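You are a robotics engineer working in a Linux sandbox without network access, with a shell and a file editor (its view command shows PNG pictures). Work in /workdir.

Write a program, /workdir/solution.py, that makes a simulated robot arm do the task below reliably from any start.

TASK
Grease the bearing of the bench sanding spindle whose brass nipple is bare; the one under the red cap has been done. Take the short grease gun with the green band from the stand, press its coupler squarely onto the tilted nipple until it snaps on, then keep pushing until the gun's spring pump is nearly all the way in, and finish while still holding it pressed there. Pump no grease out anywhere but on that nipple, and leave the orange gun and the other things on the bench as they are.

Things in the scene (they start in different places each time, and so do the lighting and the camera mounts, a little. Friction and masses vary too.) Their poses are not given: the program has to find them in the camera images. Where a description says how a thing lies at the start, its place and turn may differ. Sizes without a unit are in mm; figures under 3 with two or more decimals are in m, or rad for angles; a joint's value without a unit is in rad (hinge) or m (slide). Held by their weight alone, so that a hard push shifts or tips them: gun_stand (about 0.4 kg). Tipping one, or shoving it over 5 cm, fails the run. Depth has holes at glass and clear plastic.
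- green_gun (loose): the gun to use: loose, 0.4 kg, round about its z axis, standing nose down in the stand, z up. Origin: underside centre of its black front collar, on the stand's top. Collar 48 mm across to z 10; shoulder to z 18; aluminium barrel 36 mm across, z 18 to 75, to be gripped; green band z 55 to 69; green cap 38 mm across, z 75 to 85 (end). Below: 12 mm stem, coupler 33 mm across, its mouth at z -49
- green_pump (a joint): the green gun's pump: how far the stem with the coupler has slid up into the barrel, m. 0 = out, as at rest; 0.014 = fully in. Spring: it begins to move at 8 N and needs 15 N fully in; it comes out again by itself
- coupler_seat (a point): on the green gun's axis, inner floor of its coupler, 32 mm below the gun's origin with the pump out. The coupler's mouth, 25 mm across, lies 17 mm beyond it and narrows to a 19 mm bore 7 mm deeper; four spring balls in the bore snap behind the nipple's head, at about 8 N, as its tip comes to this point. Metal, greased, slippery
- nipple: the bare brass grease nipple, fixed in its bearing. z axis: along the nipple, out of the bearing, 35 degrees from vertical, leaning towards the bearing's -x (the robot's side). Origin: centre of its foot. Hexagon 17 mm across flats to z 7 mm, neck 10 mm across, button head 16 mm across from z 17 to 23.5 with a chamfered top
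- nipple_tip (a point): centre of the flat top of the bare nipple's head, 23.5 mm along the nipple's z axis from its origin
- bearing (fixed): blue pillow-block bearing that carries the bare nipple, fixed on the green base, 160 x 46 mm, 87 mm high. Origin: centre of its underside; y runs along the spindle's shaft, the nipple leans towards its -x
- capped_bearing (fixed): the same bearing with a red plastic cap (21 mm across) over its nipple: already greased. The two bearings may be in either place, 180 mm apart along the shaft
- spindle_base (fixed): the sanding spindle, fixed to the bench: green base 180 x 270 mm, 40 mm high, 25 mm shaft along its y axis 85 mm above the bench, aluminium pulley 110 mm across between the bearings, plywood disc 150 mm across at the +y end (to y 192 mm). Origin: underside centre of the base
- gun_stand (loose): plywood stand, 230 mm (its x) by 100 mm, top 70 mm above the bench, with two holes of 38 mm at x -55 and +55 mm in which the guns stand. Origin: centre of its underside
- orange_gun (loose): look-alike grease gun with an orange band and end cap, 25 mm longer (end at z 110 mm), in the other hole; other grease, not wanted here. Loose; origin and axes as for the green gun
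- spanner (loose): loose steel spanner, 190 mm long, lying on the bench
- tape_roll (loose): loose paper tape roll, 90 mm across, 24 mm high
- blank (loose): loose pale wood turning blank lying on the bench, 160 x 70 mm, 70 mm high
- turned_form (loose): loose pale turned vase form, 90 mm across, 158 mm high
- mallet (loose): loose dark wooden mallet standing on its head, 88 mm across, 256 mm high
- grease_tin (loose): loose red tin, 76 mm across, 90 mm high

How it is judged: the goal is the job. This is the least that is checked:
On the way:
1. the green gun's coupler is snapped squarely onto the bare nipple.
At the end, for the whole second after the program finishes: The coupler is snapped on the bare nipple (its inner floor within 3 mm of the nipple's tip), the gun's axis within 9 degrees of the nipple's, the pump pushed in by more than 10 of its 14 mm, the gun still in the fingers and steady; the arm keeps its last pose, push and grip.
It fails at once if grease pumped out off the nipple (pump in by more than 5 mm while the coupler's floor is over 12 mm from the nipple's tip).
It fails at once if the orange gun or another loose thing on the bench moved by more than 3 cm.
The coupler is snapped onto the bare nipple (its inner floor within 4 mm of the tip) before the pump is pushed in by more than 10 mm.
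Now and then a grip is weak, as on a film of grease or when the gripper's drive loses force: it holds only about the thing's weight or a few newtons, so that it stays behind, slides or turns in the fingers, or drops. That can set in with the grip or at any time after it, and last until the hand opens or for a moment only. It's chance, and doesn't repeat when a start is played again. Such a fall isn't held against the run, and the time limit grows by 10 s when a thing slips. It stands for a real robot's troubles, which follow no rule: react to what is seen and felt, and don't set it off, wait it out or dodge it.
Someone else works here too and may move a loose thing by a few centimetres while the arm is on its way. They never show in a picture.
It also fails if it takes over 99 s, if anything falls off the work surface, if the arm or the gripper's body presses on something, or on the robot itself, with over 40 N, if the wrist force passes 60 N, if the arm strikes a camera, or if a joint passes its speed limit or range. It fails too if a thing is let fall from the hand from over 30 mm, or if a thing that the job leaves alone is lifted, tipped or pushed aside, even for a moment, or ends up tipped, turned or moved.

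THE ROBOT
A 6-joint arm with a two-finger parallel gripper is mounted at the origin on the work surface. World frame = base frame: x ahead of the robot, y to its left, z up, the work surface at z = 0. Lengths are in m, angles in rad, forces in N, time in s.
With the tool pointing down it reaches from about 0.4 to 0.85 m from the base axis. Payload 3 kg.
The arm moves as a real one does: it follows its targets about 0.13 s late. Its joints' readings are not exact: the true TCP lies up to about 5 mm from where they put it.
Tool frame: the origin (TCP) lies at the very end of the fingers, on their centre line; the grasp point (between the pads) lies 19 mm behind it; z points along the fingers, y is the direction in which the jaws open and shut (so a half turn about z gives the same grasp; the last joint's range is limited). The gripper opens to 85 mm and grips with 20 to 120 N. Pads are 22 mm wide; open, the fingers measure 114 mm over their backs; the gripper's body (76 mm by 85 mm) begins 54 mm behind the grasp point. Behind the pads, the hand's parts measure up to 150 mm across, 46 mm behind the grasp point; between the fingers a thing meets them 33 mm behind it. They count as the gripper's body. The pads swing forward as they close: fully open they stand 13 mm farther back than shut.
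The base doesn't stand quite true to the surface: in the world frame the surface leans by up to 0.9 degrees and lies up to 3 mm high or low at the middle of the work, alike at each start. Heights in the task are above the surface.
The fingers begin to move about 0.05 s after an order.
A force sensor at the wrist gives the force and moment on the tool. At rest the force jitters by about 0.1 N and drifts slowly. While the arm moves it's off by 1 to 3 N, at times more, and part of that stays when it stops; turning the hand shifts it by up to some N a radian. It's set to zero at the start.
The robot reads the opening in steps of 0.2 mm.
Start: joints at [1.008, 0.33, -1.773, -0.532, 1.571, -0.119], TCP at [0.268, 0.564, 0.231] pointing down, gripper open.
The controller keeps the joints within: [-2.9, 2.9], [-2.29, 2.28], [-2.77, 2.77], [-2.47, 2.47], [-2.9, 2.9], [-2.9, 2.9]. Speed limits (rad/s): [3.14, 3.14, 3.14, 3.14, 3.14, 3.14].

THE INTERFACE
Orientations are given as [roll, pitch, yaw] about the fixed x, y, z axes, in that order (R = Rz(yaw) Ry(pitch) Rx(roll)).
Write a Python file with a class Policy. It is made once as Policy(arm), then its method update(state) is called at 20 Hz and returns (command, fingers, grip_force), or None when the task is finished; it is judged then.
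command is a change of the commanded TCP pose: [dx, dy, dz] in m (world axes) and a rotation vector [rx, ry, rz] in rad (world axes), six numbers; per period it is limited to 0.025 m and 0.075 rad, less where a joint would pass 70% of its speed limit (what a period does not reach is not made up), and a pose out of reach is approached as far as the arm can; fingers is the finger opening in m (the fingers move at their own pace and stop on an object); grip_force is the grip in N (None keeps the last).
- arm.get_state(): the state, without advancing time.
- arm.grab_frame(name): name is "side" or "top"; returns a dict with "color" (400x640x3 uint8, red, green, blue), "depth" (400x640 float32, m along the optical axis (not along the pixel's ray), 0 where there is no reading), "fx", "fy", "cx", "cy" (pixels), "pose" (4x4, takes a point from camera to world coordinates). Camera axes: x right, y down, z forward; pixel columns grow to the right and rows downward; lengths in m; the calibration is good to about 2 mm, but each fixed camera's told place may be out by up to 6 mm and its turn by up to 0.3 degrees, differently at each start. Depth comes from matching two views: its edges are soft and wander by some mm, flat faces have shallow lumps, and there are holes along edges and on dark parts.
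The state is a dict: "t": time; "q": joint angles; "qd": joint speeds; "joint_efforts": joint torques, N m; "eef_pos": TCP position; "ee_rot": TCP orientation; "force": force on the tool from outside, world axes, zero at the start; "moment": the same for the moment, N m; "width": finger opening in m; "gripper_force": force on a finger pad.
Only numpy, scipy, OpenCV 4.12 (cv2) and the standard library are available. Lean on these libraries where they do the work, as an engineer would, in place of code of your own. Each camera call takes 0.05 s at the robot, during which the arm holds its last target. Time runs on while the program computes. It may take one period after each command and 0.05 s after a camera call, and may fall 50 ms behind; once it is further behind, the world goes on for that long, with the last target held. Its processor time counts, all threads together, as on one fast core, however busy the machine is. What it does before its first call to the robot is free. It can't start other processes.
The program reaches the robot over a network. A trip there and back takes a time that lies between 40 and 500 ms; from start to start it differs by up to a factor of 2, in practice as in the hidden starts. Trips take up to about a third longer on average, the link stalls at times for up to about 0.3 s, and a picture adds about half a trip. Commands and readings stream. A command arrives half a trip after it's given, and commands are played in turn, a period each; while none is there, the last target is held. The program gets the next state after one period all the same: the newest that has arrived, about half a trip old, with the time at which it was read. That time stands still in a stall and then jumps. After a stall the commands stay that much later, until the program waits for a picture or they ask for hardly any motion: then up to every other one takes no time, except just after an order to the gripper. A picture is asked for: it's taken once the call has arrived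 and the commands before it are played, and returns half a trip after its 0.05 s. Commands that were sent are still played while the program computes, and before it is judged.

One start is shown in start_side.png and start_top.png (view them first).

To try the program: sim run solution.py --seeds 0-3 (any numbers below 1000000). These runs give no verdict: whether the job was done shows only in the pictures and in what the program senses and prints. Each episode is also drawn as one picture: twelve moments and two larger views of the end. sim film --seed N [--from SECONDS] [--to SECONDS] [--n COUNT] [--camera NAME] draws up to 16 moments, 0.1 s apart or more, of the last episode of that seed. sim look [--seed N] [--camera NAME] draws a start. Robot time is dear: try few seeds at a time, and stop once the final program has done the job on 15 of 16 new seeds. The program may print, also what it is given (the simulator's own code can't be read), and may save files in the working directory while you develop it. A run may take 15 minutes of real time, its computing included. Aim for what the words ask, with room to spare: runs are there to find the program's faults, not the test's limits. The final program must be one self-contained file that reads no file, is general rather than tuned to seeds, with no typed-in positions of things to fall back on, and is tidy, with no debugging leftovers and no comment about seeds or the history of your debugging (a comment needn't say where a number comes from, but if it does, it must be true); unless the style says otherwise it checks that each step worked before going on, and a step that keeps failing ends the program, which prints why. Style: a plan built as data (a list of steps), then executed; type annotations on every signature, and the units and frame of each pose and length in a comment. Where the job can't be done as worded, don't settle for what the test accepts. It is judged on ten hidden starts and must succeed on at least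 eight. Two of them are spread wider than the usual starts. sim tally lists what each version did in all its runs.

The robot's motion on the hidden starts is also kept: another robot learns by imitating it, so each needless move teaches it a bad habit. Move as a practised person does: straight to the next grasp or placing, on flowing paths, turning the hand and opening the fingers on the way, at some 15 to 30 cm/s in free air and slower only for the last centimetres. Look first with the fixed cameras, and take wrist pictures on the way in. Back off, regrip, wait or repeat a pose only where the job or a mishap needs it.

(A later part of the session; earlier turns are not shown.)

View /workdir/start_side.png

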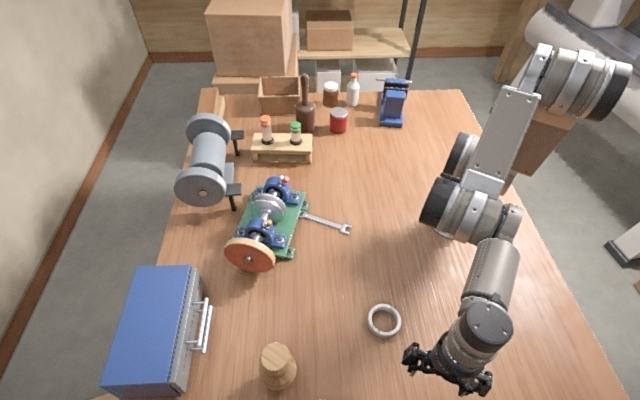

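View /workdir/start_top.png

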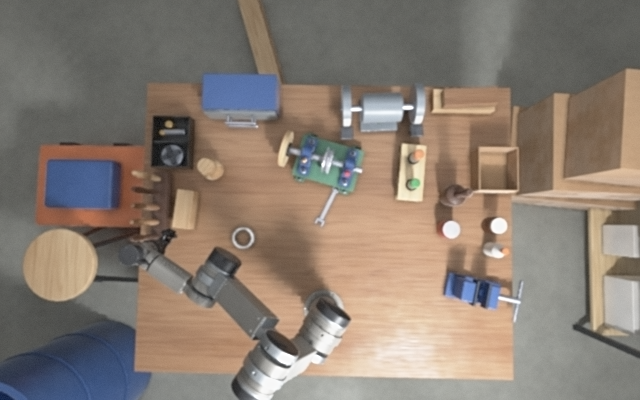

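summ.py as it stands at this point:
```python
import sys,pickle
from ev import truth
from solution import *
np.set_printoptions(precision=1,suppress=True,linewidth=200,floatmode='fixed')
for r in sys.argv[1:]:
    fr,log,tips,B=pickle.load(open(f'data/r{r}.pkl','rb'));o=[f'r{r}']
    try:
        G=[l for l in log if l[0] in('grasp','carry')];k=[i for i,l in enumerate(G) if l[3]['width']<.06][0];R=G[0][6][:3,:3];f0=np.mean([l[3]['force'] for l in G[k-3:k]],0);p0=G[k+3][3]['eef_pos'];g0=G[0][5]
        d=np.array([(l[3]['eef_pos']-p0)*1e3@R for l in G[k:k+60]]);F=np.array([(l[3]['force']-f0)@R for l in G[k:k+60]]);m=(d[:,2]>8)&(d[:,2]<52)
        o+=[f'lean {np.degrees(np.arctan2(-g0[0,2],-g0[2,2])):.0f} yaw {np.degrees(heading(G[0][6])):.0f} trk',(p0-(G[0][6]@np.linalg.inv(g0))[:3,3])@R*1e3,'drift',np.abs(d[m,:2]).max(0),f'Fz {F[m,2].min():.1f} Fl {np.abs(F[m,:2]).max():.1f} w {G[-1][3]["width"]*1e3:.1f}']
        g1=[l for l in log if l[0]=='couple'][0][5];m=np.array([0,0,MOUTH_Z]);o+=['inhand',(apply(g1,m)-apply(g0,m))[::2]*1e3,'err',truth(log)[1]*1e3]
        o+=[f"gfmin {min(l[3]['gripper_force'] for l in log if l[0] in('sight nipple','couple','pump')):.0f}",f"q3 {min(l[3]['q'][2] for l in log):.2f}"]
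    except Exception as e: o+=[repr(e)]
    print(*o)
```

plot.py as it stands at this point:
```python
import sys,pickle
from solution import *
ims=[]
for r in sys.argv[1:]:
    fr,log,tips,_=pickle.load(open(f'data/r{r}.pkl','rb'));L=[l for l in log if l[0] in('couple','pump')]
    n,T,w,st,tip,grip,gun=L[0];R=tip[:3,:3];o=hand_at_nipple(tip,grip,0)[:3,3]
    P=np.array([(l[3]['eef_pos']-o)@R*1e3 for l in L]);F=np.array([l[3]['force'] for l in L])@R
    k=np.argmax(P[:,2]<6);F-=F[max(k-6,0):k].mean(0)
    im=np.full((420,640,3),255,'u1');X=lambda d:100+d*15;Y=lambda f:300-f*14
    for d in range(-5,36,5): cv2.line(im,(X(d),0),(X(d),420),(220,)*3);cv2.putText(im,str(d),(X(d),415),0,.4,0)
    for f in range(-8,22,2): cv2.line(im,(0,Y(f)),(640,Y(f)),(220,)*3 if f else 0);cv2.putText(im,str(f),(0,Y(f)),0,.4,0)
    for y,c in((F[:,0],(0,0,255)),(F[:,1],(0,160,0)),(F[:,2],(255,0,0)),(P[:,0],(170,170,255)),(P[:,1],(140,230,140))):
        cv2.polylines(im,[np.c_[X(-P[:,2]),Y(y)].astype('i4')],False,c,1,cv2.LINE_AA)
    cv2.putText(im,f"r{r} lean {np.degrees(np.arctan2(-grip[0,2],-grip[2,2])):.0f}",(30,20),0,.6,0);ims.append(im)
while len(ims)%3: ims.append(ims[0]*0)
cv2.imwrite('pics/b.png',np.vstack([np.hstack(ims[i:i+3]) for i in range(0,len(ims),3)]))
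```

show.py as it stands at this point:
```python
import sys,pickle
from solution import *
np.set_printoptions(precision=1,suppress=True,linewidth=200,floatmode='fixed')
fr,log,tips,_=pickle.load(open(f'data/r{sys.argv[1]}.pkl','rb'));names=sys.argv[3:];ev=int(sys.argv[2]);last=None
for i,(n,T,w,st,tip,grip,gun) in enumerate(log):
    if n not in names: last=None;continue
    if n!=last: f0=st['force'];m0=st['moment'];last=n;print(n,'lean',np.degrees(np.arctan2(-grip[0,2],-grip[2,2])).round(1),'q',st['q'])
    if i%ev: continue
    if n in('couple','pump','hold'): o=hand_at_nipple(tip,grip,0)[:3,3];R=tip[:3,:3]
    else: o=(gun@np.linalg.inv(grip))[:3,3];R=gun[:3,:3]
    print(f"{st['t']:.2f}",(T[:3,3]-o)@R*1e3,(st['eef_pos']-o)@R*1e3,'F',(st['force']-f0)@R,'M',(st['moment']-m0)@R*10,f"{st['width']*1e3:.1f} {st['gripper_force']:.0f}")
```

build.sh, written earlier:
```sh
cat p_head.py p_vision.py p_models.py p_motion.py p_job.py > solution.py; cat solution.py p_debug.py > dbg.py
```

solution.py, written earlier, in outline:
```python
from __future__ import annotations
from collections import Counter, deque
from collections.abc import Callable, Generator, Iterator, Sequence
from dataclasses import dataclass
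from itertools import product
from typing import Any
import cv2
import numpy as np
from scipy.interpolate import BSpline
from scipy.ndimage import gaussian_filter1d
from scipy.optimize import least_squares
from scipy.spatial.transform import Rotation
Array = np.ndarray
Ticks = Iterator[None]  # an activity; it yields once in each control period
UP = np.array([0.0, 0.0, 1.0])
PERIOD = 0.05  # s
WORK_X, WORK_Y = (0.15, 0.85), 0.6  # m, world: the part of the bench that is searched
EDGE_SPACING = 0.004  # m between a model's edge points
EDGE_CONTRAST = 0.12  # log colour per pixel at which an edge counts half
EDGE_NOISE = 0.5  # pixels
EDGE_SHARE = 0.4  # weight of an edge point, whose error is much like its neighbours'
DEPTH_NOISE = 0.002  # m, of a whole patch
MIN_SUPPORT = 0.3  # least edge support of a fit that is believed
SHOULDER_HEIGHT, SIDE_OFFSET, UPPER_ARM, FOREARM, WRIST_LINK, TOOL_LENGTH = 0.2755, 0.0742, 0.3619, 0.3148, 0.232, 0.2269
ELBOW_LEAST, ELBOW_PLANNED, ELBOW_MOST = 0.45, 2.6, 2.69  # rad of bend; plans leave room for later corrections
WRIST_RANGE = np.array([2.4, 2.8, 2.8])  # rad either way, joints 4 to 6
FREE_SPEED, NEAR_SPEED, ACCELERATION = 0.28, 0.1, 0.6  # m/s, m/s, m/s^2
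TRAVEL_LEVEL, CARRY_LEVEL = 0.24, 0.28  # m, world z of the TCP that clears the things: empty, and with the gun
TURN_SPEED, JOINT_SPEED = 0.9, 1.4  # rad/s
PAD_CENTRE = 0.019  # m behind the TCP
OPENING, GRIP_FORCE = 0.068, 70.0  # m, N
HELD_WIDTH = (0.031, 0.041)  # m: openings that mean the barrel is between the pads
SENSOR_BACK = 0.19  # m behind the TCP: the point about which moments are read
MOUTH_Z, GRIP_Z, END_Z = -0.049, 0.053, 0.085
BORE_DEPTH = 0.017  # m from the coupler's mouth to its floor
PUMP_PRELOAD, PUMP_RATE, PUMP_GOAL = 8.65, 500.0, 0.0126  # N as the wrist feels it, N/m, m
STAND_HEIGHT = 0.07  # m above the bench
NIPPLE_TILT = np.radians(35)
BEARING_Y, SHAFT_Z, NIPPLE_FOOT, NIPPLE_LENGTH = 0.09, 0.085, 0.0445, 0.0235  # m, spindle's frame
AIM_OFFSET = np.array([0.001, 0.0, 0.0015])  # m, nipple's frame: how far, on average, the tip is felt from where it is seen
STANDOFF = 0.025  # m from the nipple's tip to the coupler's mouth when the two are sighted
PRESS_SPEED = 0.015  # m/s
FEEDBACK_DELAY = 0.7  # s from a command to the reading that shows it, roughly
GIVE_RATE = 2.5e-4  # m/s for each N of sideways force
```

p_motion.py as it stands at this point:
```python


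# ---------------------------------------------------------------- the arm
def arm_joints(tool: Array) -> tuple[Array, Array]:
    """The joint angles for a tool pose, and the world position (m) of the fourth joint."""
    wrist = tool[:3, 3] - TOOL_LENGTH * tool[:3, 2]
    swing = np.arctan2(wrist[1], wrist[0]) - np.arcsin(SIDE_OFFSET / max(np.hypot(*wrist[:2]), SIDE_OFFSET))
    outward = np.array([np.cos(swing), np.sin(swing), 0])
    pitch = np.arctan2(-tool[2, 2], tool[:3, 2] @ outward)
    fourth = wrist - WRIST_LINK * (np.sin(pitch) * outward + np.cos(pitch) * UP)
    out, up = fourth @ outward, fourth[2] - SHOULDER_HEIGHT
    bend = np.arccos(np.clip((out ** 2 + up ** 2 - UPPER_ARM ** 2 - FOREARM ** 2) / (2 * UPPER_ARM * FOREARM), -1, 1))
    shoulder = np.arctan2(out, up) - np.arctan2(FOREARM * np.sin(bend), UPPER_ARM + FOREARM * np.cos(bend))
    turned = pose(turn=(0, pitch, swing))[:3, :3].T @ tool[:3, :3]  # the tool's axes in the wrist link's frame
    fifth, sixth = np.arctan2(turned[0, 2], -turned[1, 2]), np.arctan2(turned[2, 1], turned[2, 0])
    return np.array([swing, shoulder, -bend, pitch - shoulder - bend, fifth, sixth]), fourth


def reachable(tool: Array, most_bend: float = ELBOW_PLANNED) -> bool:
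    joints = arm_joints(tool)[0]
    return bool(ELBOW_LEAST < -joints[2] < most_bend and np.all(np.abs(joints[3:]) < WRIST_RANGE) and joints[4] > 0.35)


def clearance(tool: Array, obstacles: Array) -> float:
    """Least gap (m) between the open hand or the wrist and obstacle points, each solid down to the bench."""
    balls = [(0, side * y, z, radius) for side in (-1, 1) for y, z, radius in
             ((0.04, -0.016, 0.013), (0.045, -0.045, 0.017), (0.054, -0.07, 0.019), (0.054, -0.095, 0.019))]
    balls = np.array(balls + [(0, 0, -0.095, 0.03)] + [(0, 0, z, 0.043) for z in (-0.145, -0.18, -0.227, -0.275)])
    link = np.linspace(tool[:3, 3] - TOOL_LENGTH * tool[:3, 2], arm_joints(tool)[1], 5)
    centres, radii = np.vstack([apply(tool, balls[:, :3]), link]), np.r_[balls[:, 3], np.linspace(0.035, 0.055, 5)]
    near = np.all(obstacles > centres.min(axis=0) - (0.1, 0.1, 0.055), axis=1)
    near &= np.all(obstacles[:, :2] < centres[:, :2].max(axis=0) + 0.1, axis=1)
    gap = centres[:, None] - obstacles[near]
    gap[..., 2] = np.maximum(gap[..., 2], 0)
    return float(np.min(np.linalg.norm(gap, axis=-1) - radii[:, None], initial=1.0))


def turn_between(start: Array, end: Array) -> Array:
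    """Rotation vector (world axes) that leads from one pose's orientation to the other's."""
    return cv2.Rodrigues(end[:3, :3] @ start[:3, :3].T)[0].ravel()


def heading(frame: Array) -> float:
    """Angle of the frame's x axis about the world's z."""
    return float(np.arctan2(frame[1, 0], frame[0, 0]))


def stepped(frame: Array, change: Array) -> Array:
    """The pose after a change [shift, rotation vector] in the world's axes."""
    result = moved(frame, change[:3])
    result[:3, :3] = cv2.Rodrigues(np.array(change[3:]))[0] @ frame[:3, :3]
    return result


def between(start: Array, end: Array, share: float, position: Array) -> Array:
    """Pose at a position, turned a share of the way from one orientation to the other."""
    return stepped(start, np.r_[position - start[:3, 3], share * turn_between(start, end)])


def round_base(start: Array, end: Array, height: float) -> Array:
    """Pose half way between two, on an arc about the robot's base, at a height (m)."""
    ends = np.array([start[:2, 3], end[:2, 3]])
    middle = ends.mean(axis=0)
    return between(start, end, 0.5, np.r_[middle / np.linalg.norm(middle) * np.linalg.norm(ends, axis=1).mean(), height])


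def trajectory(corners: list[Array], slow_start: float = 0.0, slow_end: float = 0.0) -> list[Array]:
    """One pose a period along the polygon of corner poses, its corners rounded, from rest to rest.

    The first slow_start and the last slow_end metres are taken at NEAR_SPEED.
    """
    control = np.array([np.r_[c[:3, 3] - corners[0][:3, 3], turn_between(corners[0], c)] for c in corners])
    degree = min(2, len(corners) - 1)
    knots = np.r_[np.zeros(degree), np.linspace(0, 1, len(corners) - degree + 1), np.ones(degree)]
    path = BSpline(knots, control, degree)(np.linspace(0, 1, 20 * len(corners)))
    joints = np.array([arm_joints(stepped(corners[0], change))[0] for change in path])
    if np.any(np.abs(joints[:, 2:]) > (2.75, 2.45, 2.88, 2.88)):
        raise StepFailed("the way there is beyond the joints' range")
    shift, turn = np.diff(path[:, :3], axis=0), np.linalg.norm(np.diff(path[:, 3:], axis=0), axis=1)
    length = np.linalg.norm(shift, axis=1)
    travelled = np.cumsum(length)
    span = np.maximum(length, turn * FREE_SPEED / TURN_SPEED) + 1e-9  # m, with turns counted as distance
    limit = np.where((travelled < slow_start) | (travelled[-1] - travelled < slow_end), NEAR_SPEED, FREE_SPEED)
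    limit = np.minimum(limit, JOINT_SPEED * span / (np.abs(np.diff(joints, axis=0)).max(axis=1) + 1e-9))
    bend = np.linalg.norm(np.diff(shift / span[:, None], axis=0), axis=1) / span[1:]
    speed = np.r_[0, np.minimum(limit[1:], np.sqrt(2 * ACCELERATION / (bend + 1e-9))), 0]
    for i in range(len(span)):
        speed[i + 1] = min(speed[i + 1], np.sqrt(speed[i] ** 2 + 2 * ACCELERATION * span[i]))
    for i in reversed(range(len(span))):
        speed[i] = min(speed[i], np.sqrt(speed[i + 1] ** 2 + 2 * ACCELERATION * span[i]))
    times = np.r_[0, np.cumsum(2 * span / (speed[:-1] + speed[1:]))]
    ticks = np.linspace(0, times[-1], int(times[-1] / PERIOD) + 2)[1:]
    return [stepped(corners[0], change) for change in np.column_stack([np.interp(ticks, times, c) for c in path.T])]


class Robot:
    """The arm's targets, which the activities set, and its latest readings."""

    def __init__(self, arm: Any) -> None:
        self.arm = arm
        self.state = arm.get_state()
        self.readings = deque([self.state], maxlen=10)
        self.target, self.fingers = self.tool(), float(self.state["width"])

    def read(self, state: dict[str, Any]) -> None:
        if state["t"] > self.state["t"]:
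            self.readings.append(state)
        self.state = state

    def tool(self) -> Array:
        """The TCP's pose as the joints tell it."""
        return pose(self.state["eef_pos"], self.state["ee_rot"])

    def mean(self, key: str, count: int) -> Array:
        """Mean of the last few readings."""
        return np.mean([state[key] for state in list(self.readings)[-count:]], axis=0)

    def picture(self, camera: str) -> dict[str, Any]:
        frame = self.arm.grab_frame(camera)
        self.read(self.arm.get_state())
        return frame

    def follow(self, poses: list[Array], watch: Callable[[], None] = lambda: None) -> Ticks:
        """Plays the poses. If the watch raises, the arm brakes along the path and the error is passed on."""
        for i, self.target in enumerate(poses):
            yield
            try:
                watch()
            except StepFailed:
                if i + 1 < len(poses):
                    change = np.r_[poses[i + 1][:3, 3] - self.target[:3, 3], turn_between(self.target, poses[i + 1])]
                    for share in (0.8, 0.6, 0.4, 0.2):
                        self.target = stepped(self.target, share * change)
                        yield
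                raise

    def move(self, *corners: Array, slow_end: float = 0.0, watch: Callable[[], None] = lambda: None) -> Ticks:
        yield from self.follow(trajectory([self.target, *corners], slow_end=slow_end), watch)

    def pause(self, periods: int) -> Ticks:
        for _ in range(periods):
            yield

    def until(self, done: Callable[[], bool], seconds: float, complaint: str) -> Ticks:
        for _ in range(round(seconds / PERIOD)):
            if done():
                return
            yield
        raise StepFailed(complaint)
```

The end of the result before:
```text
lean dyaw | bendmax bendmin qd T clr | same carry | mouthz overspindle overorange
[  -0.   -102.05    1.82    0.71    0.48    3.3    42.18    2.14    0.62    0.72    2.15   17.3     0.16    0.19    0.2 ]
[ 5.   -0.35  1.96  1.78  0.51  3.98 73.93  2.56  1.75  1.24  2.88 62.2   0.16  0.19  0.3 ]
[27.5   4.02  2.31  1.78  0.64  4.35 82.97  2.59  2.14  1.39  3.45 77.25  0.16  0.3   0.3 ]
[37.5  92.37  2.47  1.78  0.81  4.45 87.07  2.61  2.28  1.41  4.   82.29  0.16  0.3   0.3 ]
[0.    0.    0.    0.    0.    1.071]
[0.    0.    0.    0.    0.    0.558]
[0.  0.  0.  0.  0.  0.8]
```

```bash
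cd /workdir; sed -i 's/np.arctan2(turned\[2, 1\], turned\[2, 0\])/np.arctan2(-turned[2, 1], turned[2, 0])/' p_motion.py; sh build.sh
cat > p_fault.py <<'E'


_Q = Policy
class Policy(_Q):
    n = 0; seen = None; over = False
    def __init__(s, arm):
        super().__init__(arm); s.cnt = Counter()
        if FAULT[0] == 'aim': s.job.felt_shift = np.array(FAULT[1])
    def update(s, st):
        r = super().update(st)
        if r is None: return r
        s.cnt[s.step.name] += 1; c, w, g = r
        if FAULT[0] == 'open':
            _, name, a, n, width = FAULT
            if s.cnt[name] >= a and not s.over:
                s.n += 1
                if s.n > n or w > 0.05: s.over = True
                else: w = width
        return c, w, g
E
mk(){ (cat dbg.py; echo "FAULT=$2"; cat p_fault.py) > f_$1.py; }; declare -f mk > mk.sh
mk aim "('aim',(0,.0095,0.))"; mk drop "('open','carry',32,6,.046)"; mk stay "('open','carry',1,26,.042)"; mk slack "('open','pump',1,999,.0358)"
(sim run f_aim.py --seeds 11-11; sim run f_drop.py --seeds 13-13;  sim run f_stay.py --seeds 14-14; sim run f_slack.py --seeds 15-15) | grep -v -e printed -e ' run$'; python3 summ.py 12 13 14 15
```

```text
seed 11: ran (26.59 s, 1.0 s of it while the program computed)
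  peaks (forces smoothed over 0.04 s; joint_speed as a share of its limit): {'wrist_N': 11.32, 'joint_speed': 0.44}
    couple: the coupler did not snap on
    Done: the coupler is on the nipple and the pump in by 11.7 mm
    log 12 [('reach', 0.0), ('sight gun', 5.4), ('grasp', 5.7), ('carry', 8.4), ('sight nipple', 11.1), ('couple', 11.4), ('back off', 15.4), ('sight nipple', 16.0), ('couple', 16.2), ('pump', 22.9)]
seed 11 drawn, picture: /workdir/pics/film_19_11.png
seed 13: ran (17.85 s, 0.57 s of it while the program computed)
  peaks (forces smoothed over 0.04 s; joint_speed as a share of its limit): {'wrist_N': 11.79, 'joint_speed': 0.31}
    carry: the gun is not between the pads
    look in stand: the gun is not in the stand
    find fallen gun: the fallen gun is not to be seen
    Stopped: the step 'find fallen gun' cannot be completed
    log 13 [('reach', 0.0), ('sight gun', 5.2), ('grasp', 5.5), ('carry', 8.1), ('look in stand', 11.0), ('find fallen gun', 11.4)]
seed 13 drawn, picture: /workdir/pics/film_20_13.png
seed 14: ran (29.65 s, 0.71 s of it while the program computed)
  peaks (forces smoothed over 0.04 s; joint_speed as a share of its limit): {'wrist_N': 11.79, 'joint_speed': 0.44}
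    carry: the gun is not between the pads
    Done: the coupler is on the nipple and the pump in by 11.5 mm
    log 14 [('reach', 0.0), ('sight gun', 5.4), ('grasp', 5.6), ('carry', 8.3), ('look in stand', 10.6), ('reach', 11.0), ('sight gun', 13.4), ('grasp', 13.7), ('carry', 16.5), ('sight nipple', 18.6), ('couple', 18.8), ('pump', 25.9)]
seed 14 drawn, picture: /workdir/pics/film_21_14.png
seed 15: ran (22.84 s, 0.58 s of it while the program computed)
  peaks (forces smoothed over 0.04 s; joint_speed as a share of its limit): {'wrist_N': 17.77, 'joint_speed': 0.43}
    Done: the coupler is on the nipple and the pump in by 11.6 mm
    log 15 [('reach', 0.0), ('sight gun', 5.4), ('grasp', 5.8), ('carry', 8.7), ('sight nipple', 11.2), ('couple', 11.5), ('pump', 19.2)]
seed 15 drawn, picture: /workdir/pics/film_22_15.png
r12 lean -0 yaw 20 trk [-0.0 -0.2  0.9] drift [0.2 2.1] Fz -6.5 Fl 0.9 w 34.6 inhand [-2.3 -0.7] err [-4.6 -9.8  0.6] gfmin 70 q3 -2.45
r13 lean -0 yaw -10 trk [0.2 0.6 0.8] drift [1.4 0.8] Fz -5.1 Fl 1.2 w 11.5 IndexError('list index out of range')
r14 lean 10 yaw 10 trk [ 0.2 -0.0  1.0] drift [0.8 0.9] Fz -0.7 Fl 0.9 w 34.6 inhand [-2.0  1.1] err [1.7 3.0 2.2] gfmin 71 q3 -2.59
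r15 lean 12 yaw -20 trk [-0.1  0.3  0.7] drift [1.2 1.1] Fz -4.9 Fl 0.9 w 34.6 inhand [2.7 0.6] err [ 3.1 -0.8 -0.1] gfmin 6 q3 -2.57
```

```bash
cd /workdir; sim film --seed 13 --from 9.5 --to 12.5 --n 12; python3 plot.py 12 14 15; python3 show.py 15 4 pump | tr -s ' '; python3 - <<'E'
import pickle,cv2,numpy as np
fr=pickle.load(open('data/r13.pkl','rb'))[0]
cv2.imwrite('pics/a.png',np.vstack([np.hstack([f[2]['color'][...,::-1] for f in fr[-3:]])]))
fr=pickle.load(open('data/r12.pkl','rb'))[0];print([f[4]['felt_shift'].round(4) for f in fr])
E
```

View /workdir/pics/a.png

View /workdir/pics/b.png

```text
picture: /workdir/pics/part_2_13.png
pump lean 12.8 q [-0.0 0.3 -2.5 -1.7 1.5 0.3]
19.22 [ 2.4 -0.9 -19.0] [ 1.1 -0.2 -14.5] F [ 0.1 -0.5 -0.0] M [ 0.2 0.1 -0.1] 34.6 71
19.42 [ 2.7 -1.0 -22.0] [ 1.3 -0.2 -15.5] F [-0.6 0.2 -0.4] M [ 0.6 1.5 -0.1] 34.6 71
19.63 [ 2.9 -1.1 -25.0] [ 1.5 -0.3 -16.4] F [-1.3 0.6 -0.5] M [ 1.9 3.4 -0.3] 34.6 70
19.82 [ 3.1 -1.1 -28.0] [ 1.9 -0.3 -17.2] F [-4.3 1.5 6.6] M [ 3.9 13.5 -0.5] 35.7 8
20.01 [ 3.1 -1.1 -29.4] [ 2.5 -0.3 -19.2] F [-5.8 0.5 11.0] M [ 2.3 19.7 -0.3] 35.9 6
20.23 [ 3.1 -1.1 -29.4] [ 2.7 -0.2 -22.3] F [-6.6 1.1 12.3] M [ 3.0 21.7 -0.4] 35.9 6
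20.39 [ 3.1 -1.1 -29.5] [ 3.0 -0.2 -24.8] F [-6.3 1.4 13.2] M [ 3.3 21.7 -0.5] 35.9 6
20.63 [ 3.1 -1.1 -29.6] [ 3.2 -0.2 -28.1] F [-5.9 1.0 15.2] M [ 3.1 22.3 -0.4] 35.9 6
20.80 [ 3.1 -1.1 -29.6] [ 3.2 -0.2 -28.6] F [-6.1 0.9 15.3] M [ 2.9 22.4 -0.5] 35.9 6
21.03 [ 3.1 -1.1 -29.6] [ 3.2 -0.2 -28.7] F [-5.9 0.8 15.5] M [ 2.8 22.4 -0.5] 35.9 6
[array([0.    , 0.0095, 0.    ]), array([0.    , 0.0095, 0.    ]), array([0.    , 0.0095, 0.    ]), array([0.    , 0.0095, 0.    ]), array([-0.0018,  0.005 , -0.0017])]
```

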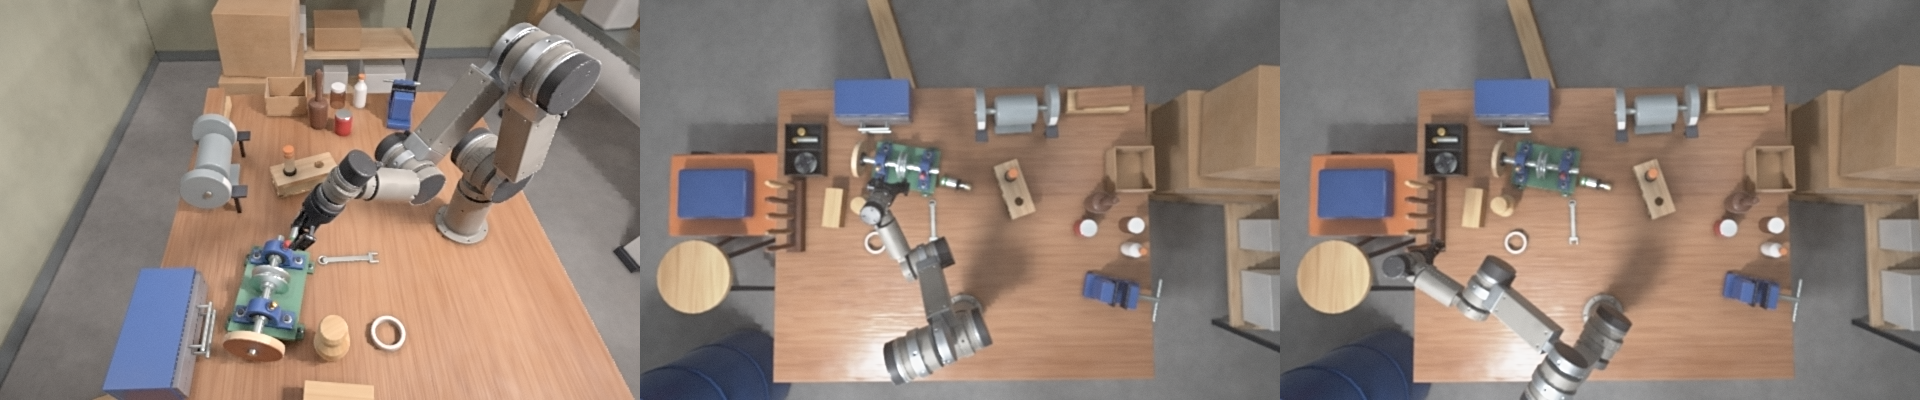

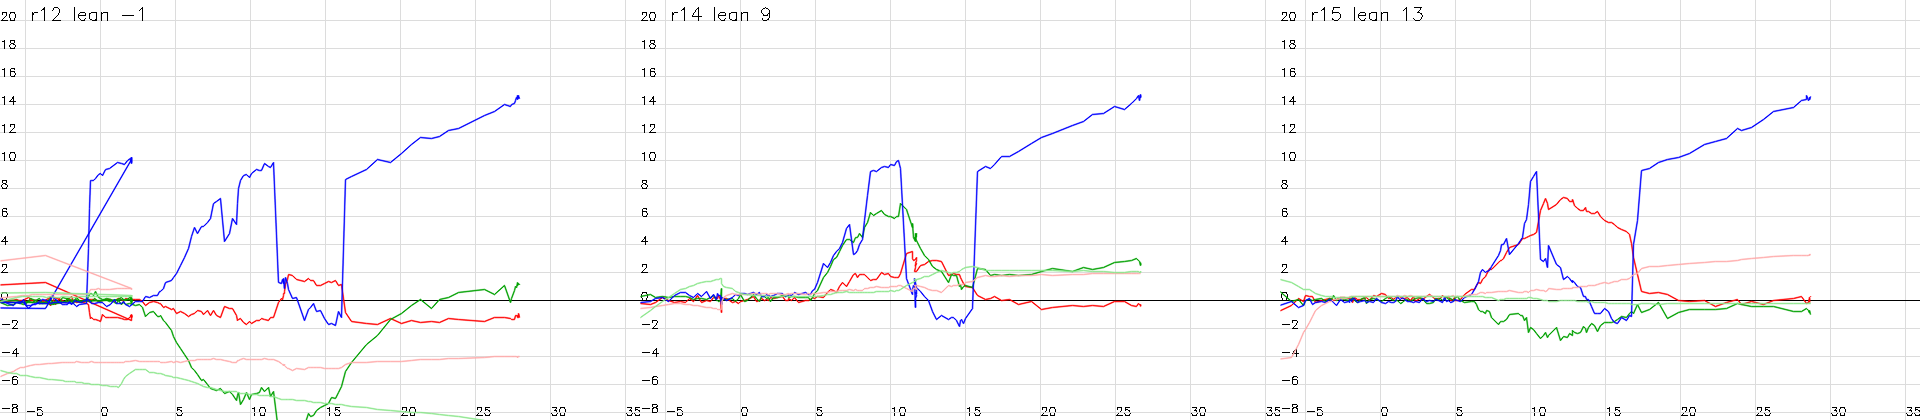

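```bash
cd /workdir; cat > ev10.py <<'E'
from solution import *
import pickle,sys
h=open('hdr.py').read();exec(h[h.index('def draw'):])
fr=pickle.load(open('data/r13.pkl','rb'))[0];T0=View(fr[0][2]);T=View(fr[-1][2],T0.bench)
np.set_printoptions(linewidth=250)
sl=np.s_[174:190,296:314]
print(T.hsv[sl][...,0],T.hsv[sl][...,1],(T.height[sl]*1e3).astype(int),((T.height-T0.height)[sl]*1e3).astype(int),sep='\n')
cv2.imwrite('pics/a.png',cv2.resize(np.hstack([v.colour[150:220,270:350,::-1] for v in(T0,T)]),None,fx=10,fy=10,interpolation=2))
E
python3 ev10.py
```

View /workdir/pics/a.png

```text
[[ 38  21  15  15  14  14  14  14  15  14  14  13  13  12  11  12  12  11]
 [ 36  22  17  16  17  17  18  18  18  18  17  16  14  13  12  12  12  11]
 [ 35  21  18  18  20  22  26  28  27  27  24  20  18  14  12  12  12  11]
 [ 33  23  20  22  27  35  38  43  43  42  39  34  24  18  14  12  11  12]
 [ 35  23  23  27  35  44  51  54  57  55  52  48  41  27  16  14  11  11]
 [ 32  25  25  32  43  51  58  63  64  64  62  60  57  45  24  13  10  11]
 [ 34  26  28  36  47  55  63  68  68  68  67  68  68  66  75  30  20  12]
 [ 32  25  28  37  48  58  71  80  70  70  69  71  72  75  80  90  90   0]
 [ 30  25  27  35  47  55  69  85  68  69  74  90  90  90  90  90  90 105]
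 [ 26  23  25  30  39  47  53  60  62  64  70   0   0   0   0   0   0   0]
 [ 23  19  20  24  29  36  41  47  50  49  48  30   0   0   0   0   0   0]
 [ 20  16  17  18  21  23  26  32  33  32  30  23  18  16  15  30   0   0]
 [ 18  15  15  15  15  17  18  19  21  20  18  16  14  13  12  11  12  11]
 [ 16  14  13  13  13  14  14  15  15  15  15  13  12  11  11  11  12  11]
 [ 15  14  13  13  12  13  13  13  13  13  13  12  12  12  11  12  11  12]
 [ 15  13  13  12  12  12  12  13  12  13  12  12  12  12  12  11  12  12]]
[[19 32 51 64 69 75 74 74 79 78 79 80 81 81 83 86 84 85]
 [28 43 56 65 66 70 65 66 66 71 71 74 75 78 76 80 82 82]
 [30 48 61 62 58 56 49 47 48 50 54 58 64 64 65 74 73 76]
 [34 49 60 58 52 44 40 39 38 45 43 40 38 43 49 56 62 63]
 [36 53 57 54 44 42 35 32 33 39 40 32 22 20 27 33 38 45]
 [35 50 54 48 43 38 31 30 33 40 35 23 14  9  9 13 17 22]
 [39 52 56 48 41 30 25 27 34 41 35 22 14  6  3  3  5  8]
 [39 55 57 44 36 24 11  9 29 35 25 17 11  7  4  2  1  0]
 [40 58 58 44 35 23  7  6 26 26 13  2  1  1  1  3  2  2]
 [49 65 64 46 36 26 19 19 24 21  6  0  0  0  0  0  0  0]
 [57 68 72 57 39 33 27 26 29 24 14  1  0  0  0  0  0  0]
 [62 77 76 70 59 51 43 40 38 33 21 16 14 11  8  1  0  0]
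 [68 78 80 78 75 72 69 69 64 60 48 41 37 32 25 20 14 11]
 [67 78 81 81 82 83 79 82 82 76 70 66 61 57 52 47 38 33]
 [72 80 83 82 87 84 86 83 84 82 80 80 76 79 72 69 65 58]
 [74 81 83 85 87 86 86 87 83 84 83 85 84 84 82 81 78 78]]
[[  36   19    9    9    2    9   10   14    8    4    1    1   -2    2    0    1    4    3]
 [  25 1584    8    6    8   14   25   25   13   16    4    3    0   -1    5    2   -3   -2]
 [  24    6    0    6   24   23   33   29   19   19   19   12   11    3    5    0    4   -2]
 [  18    5    0   11   23   36   37   30   33   27   26   18   13   11    7    8    6    0]
 [  13    9   -1    8   27   33   37   39   33   35   29   25   28   18   25   10    7   10]
 [   8    2    4   19   25   42   43   35   40   40   42   30   35   34   36   38   27   25]
 [  11    7    9   20 1584   32   39   33   38   35   37   43   43   36   43   38   38   32]
 [   0    4    4   17   27   33   28   38   40   40   31   39   33   41   42   44   39   40]
 [   8    5 1584   23   30   34   25   35   33   39   44   40   40   40   43   40   40   47]
 [  14    2    3    9   20   26   26   29   25   28   42   38   32   35   31   38   45   37]
 [   6    0    3    1   15    6    8   10   14   22   33   26   24   32   37   35   43   40]
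 [   6   -2    5    2   -2    6    6    6   11   13   17   19   22   20   30   28   36   32]
 [   2    0    1    0    2    8    3    1    8    0    8    5    4   14   16   21   24   32]
 [  -3   -1    0    0   -4    0   -1    4    9    1    6   -6    5    0    0    8    9   26]
 [   2   -2   -2    0    4   -4    5    6    5    0    0    2    7    0    6    5   -2    6]
 [   0    3    3    0   -5   -2    6    1    4    9    0    1   -2   -4   -4    0    5    0]]
[[    1    -2    -6     9    -1     9    11    14    10     2     0     3    -1     0     0     6     6     6]
 [   -6  1566     0     4     6    12    31    28    13    19     7    -1    -6    -3    10     2    -1    -1]
 [   -7   -11    -4     4    24    28    32    25    18    21    16    16     6     2     2    -4     4    -5]
 [  -10     0   -11    13    26    39    43    31    29    22    18    19    13 -1573    15     6     5     3]
 [   -9    -1    -9    13    25    35    34    45    38    36    25    24    23    13    18     2     3     4]
 [   -6    -3     0    21    27    44    43    35    48    43    43    27    31    34    25    41    26    22]
 [    0     5    15    18  1589    35    39    42    39    36    34    40    39    30    38    33    33    29]
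 [  -14    12     9    20    27    47    36    36    48    42    25    36    25    38    36    41    36    29]
 [   -1     3  1584    22    32    36    23    35    31    39    43    43    37    33    40    34    40    39]
 [    8     3     6    15    24    33    30    38    24    30    39    34    28    32    24    33    39    38]
 [    0     3     4     4    21     9     9    13    12    21    32    18    16    25    36    30    40    40]
 [    1     6    13     7     2    10     4     0    12    10    13    12    25    13    28    26    28    34]
 [   -9    -1     0    -1     4     6 -1580     3     5     7     8     7     0     7    17    20    24    33]
 [  -12    -3    -1    -2    -4    -1     5    12     7    -5     0   -10    -5    -9     1     3    11    27]
 [    0     1     2     3    10    -5     5     1     5     6     0     0     9    -5     4    -2    -6     1]
 [   -8     6     1     2    -1    -5     6     2     9     7     2     9    -1    -7    -8    -5    10    -3]]
```

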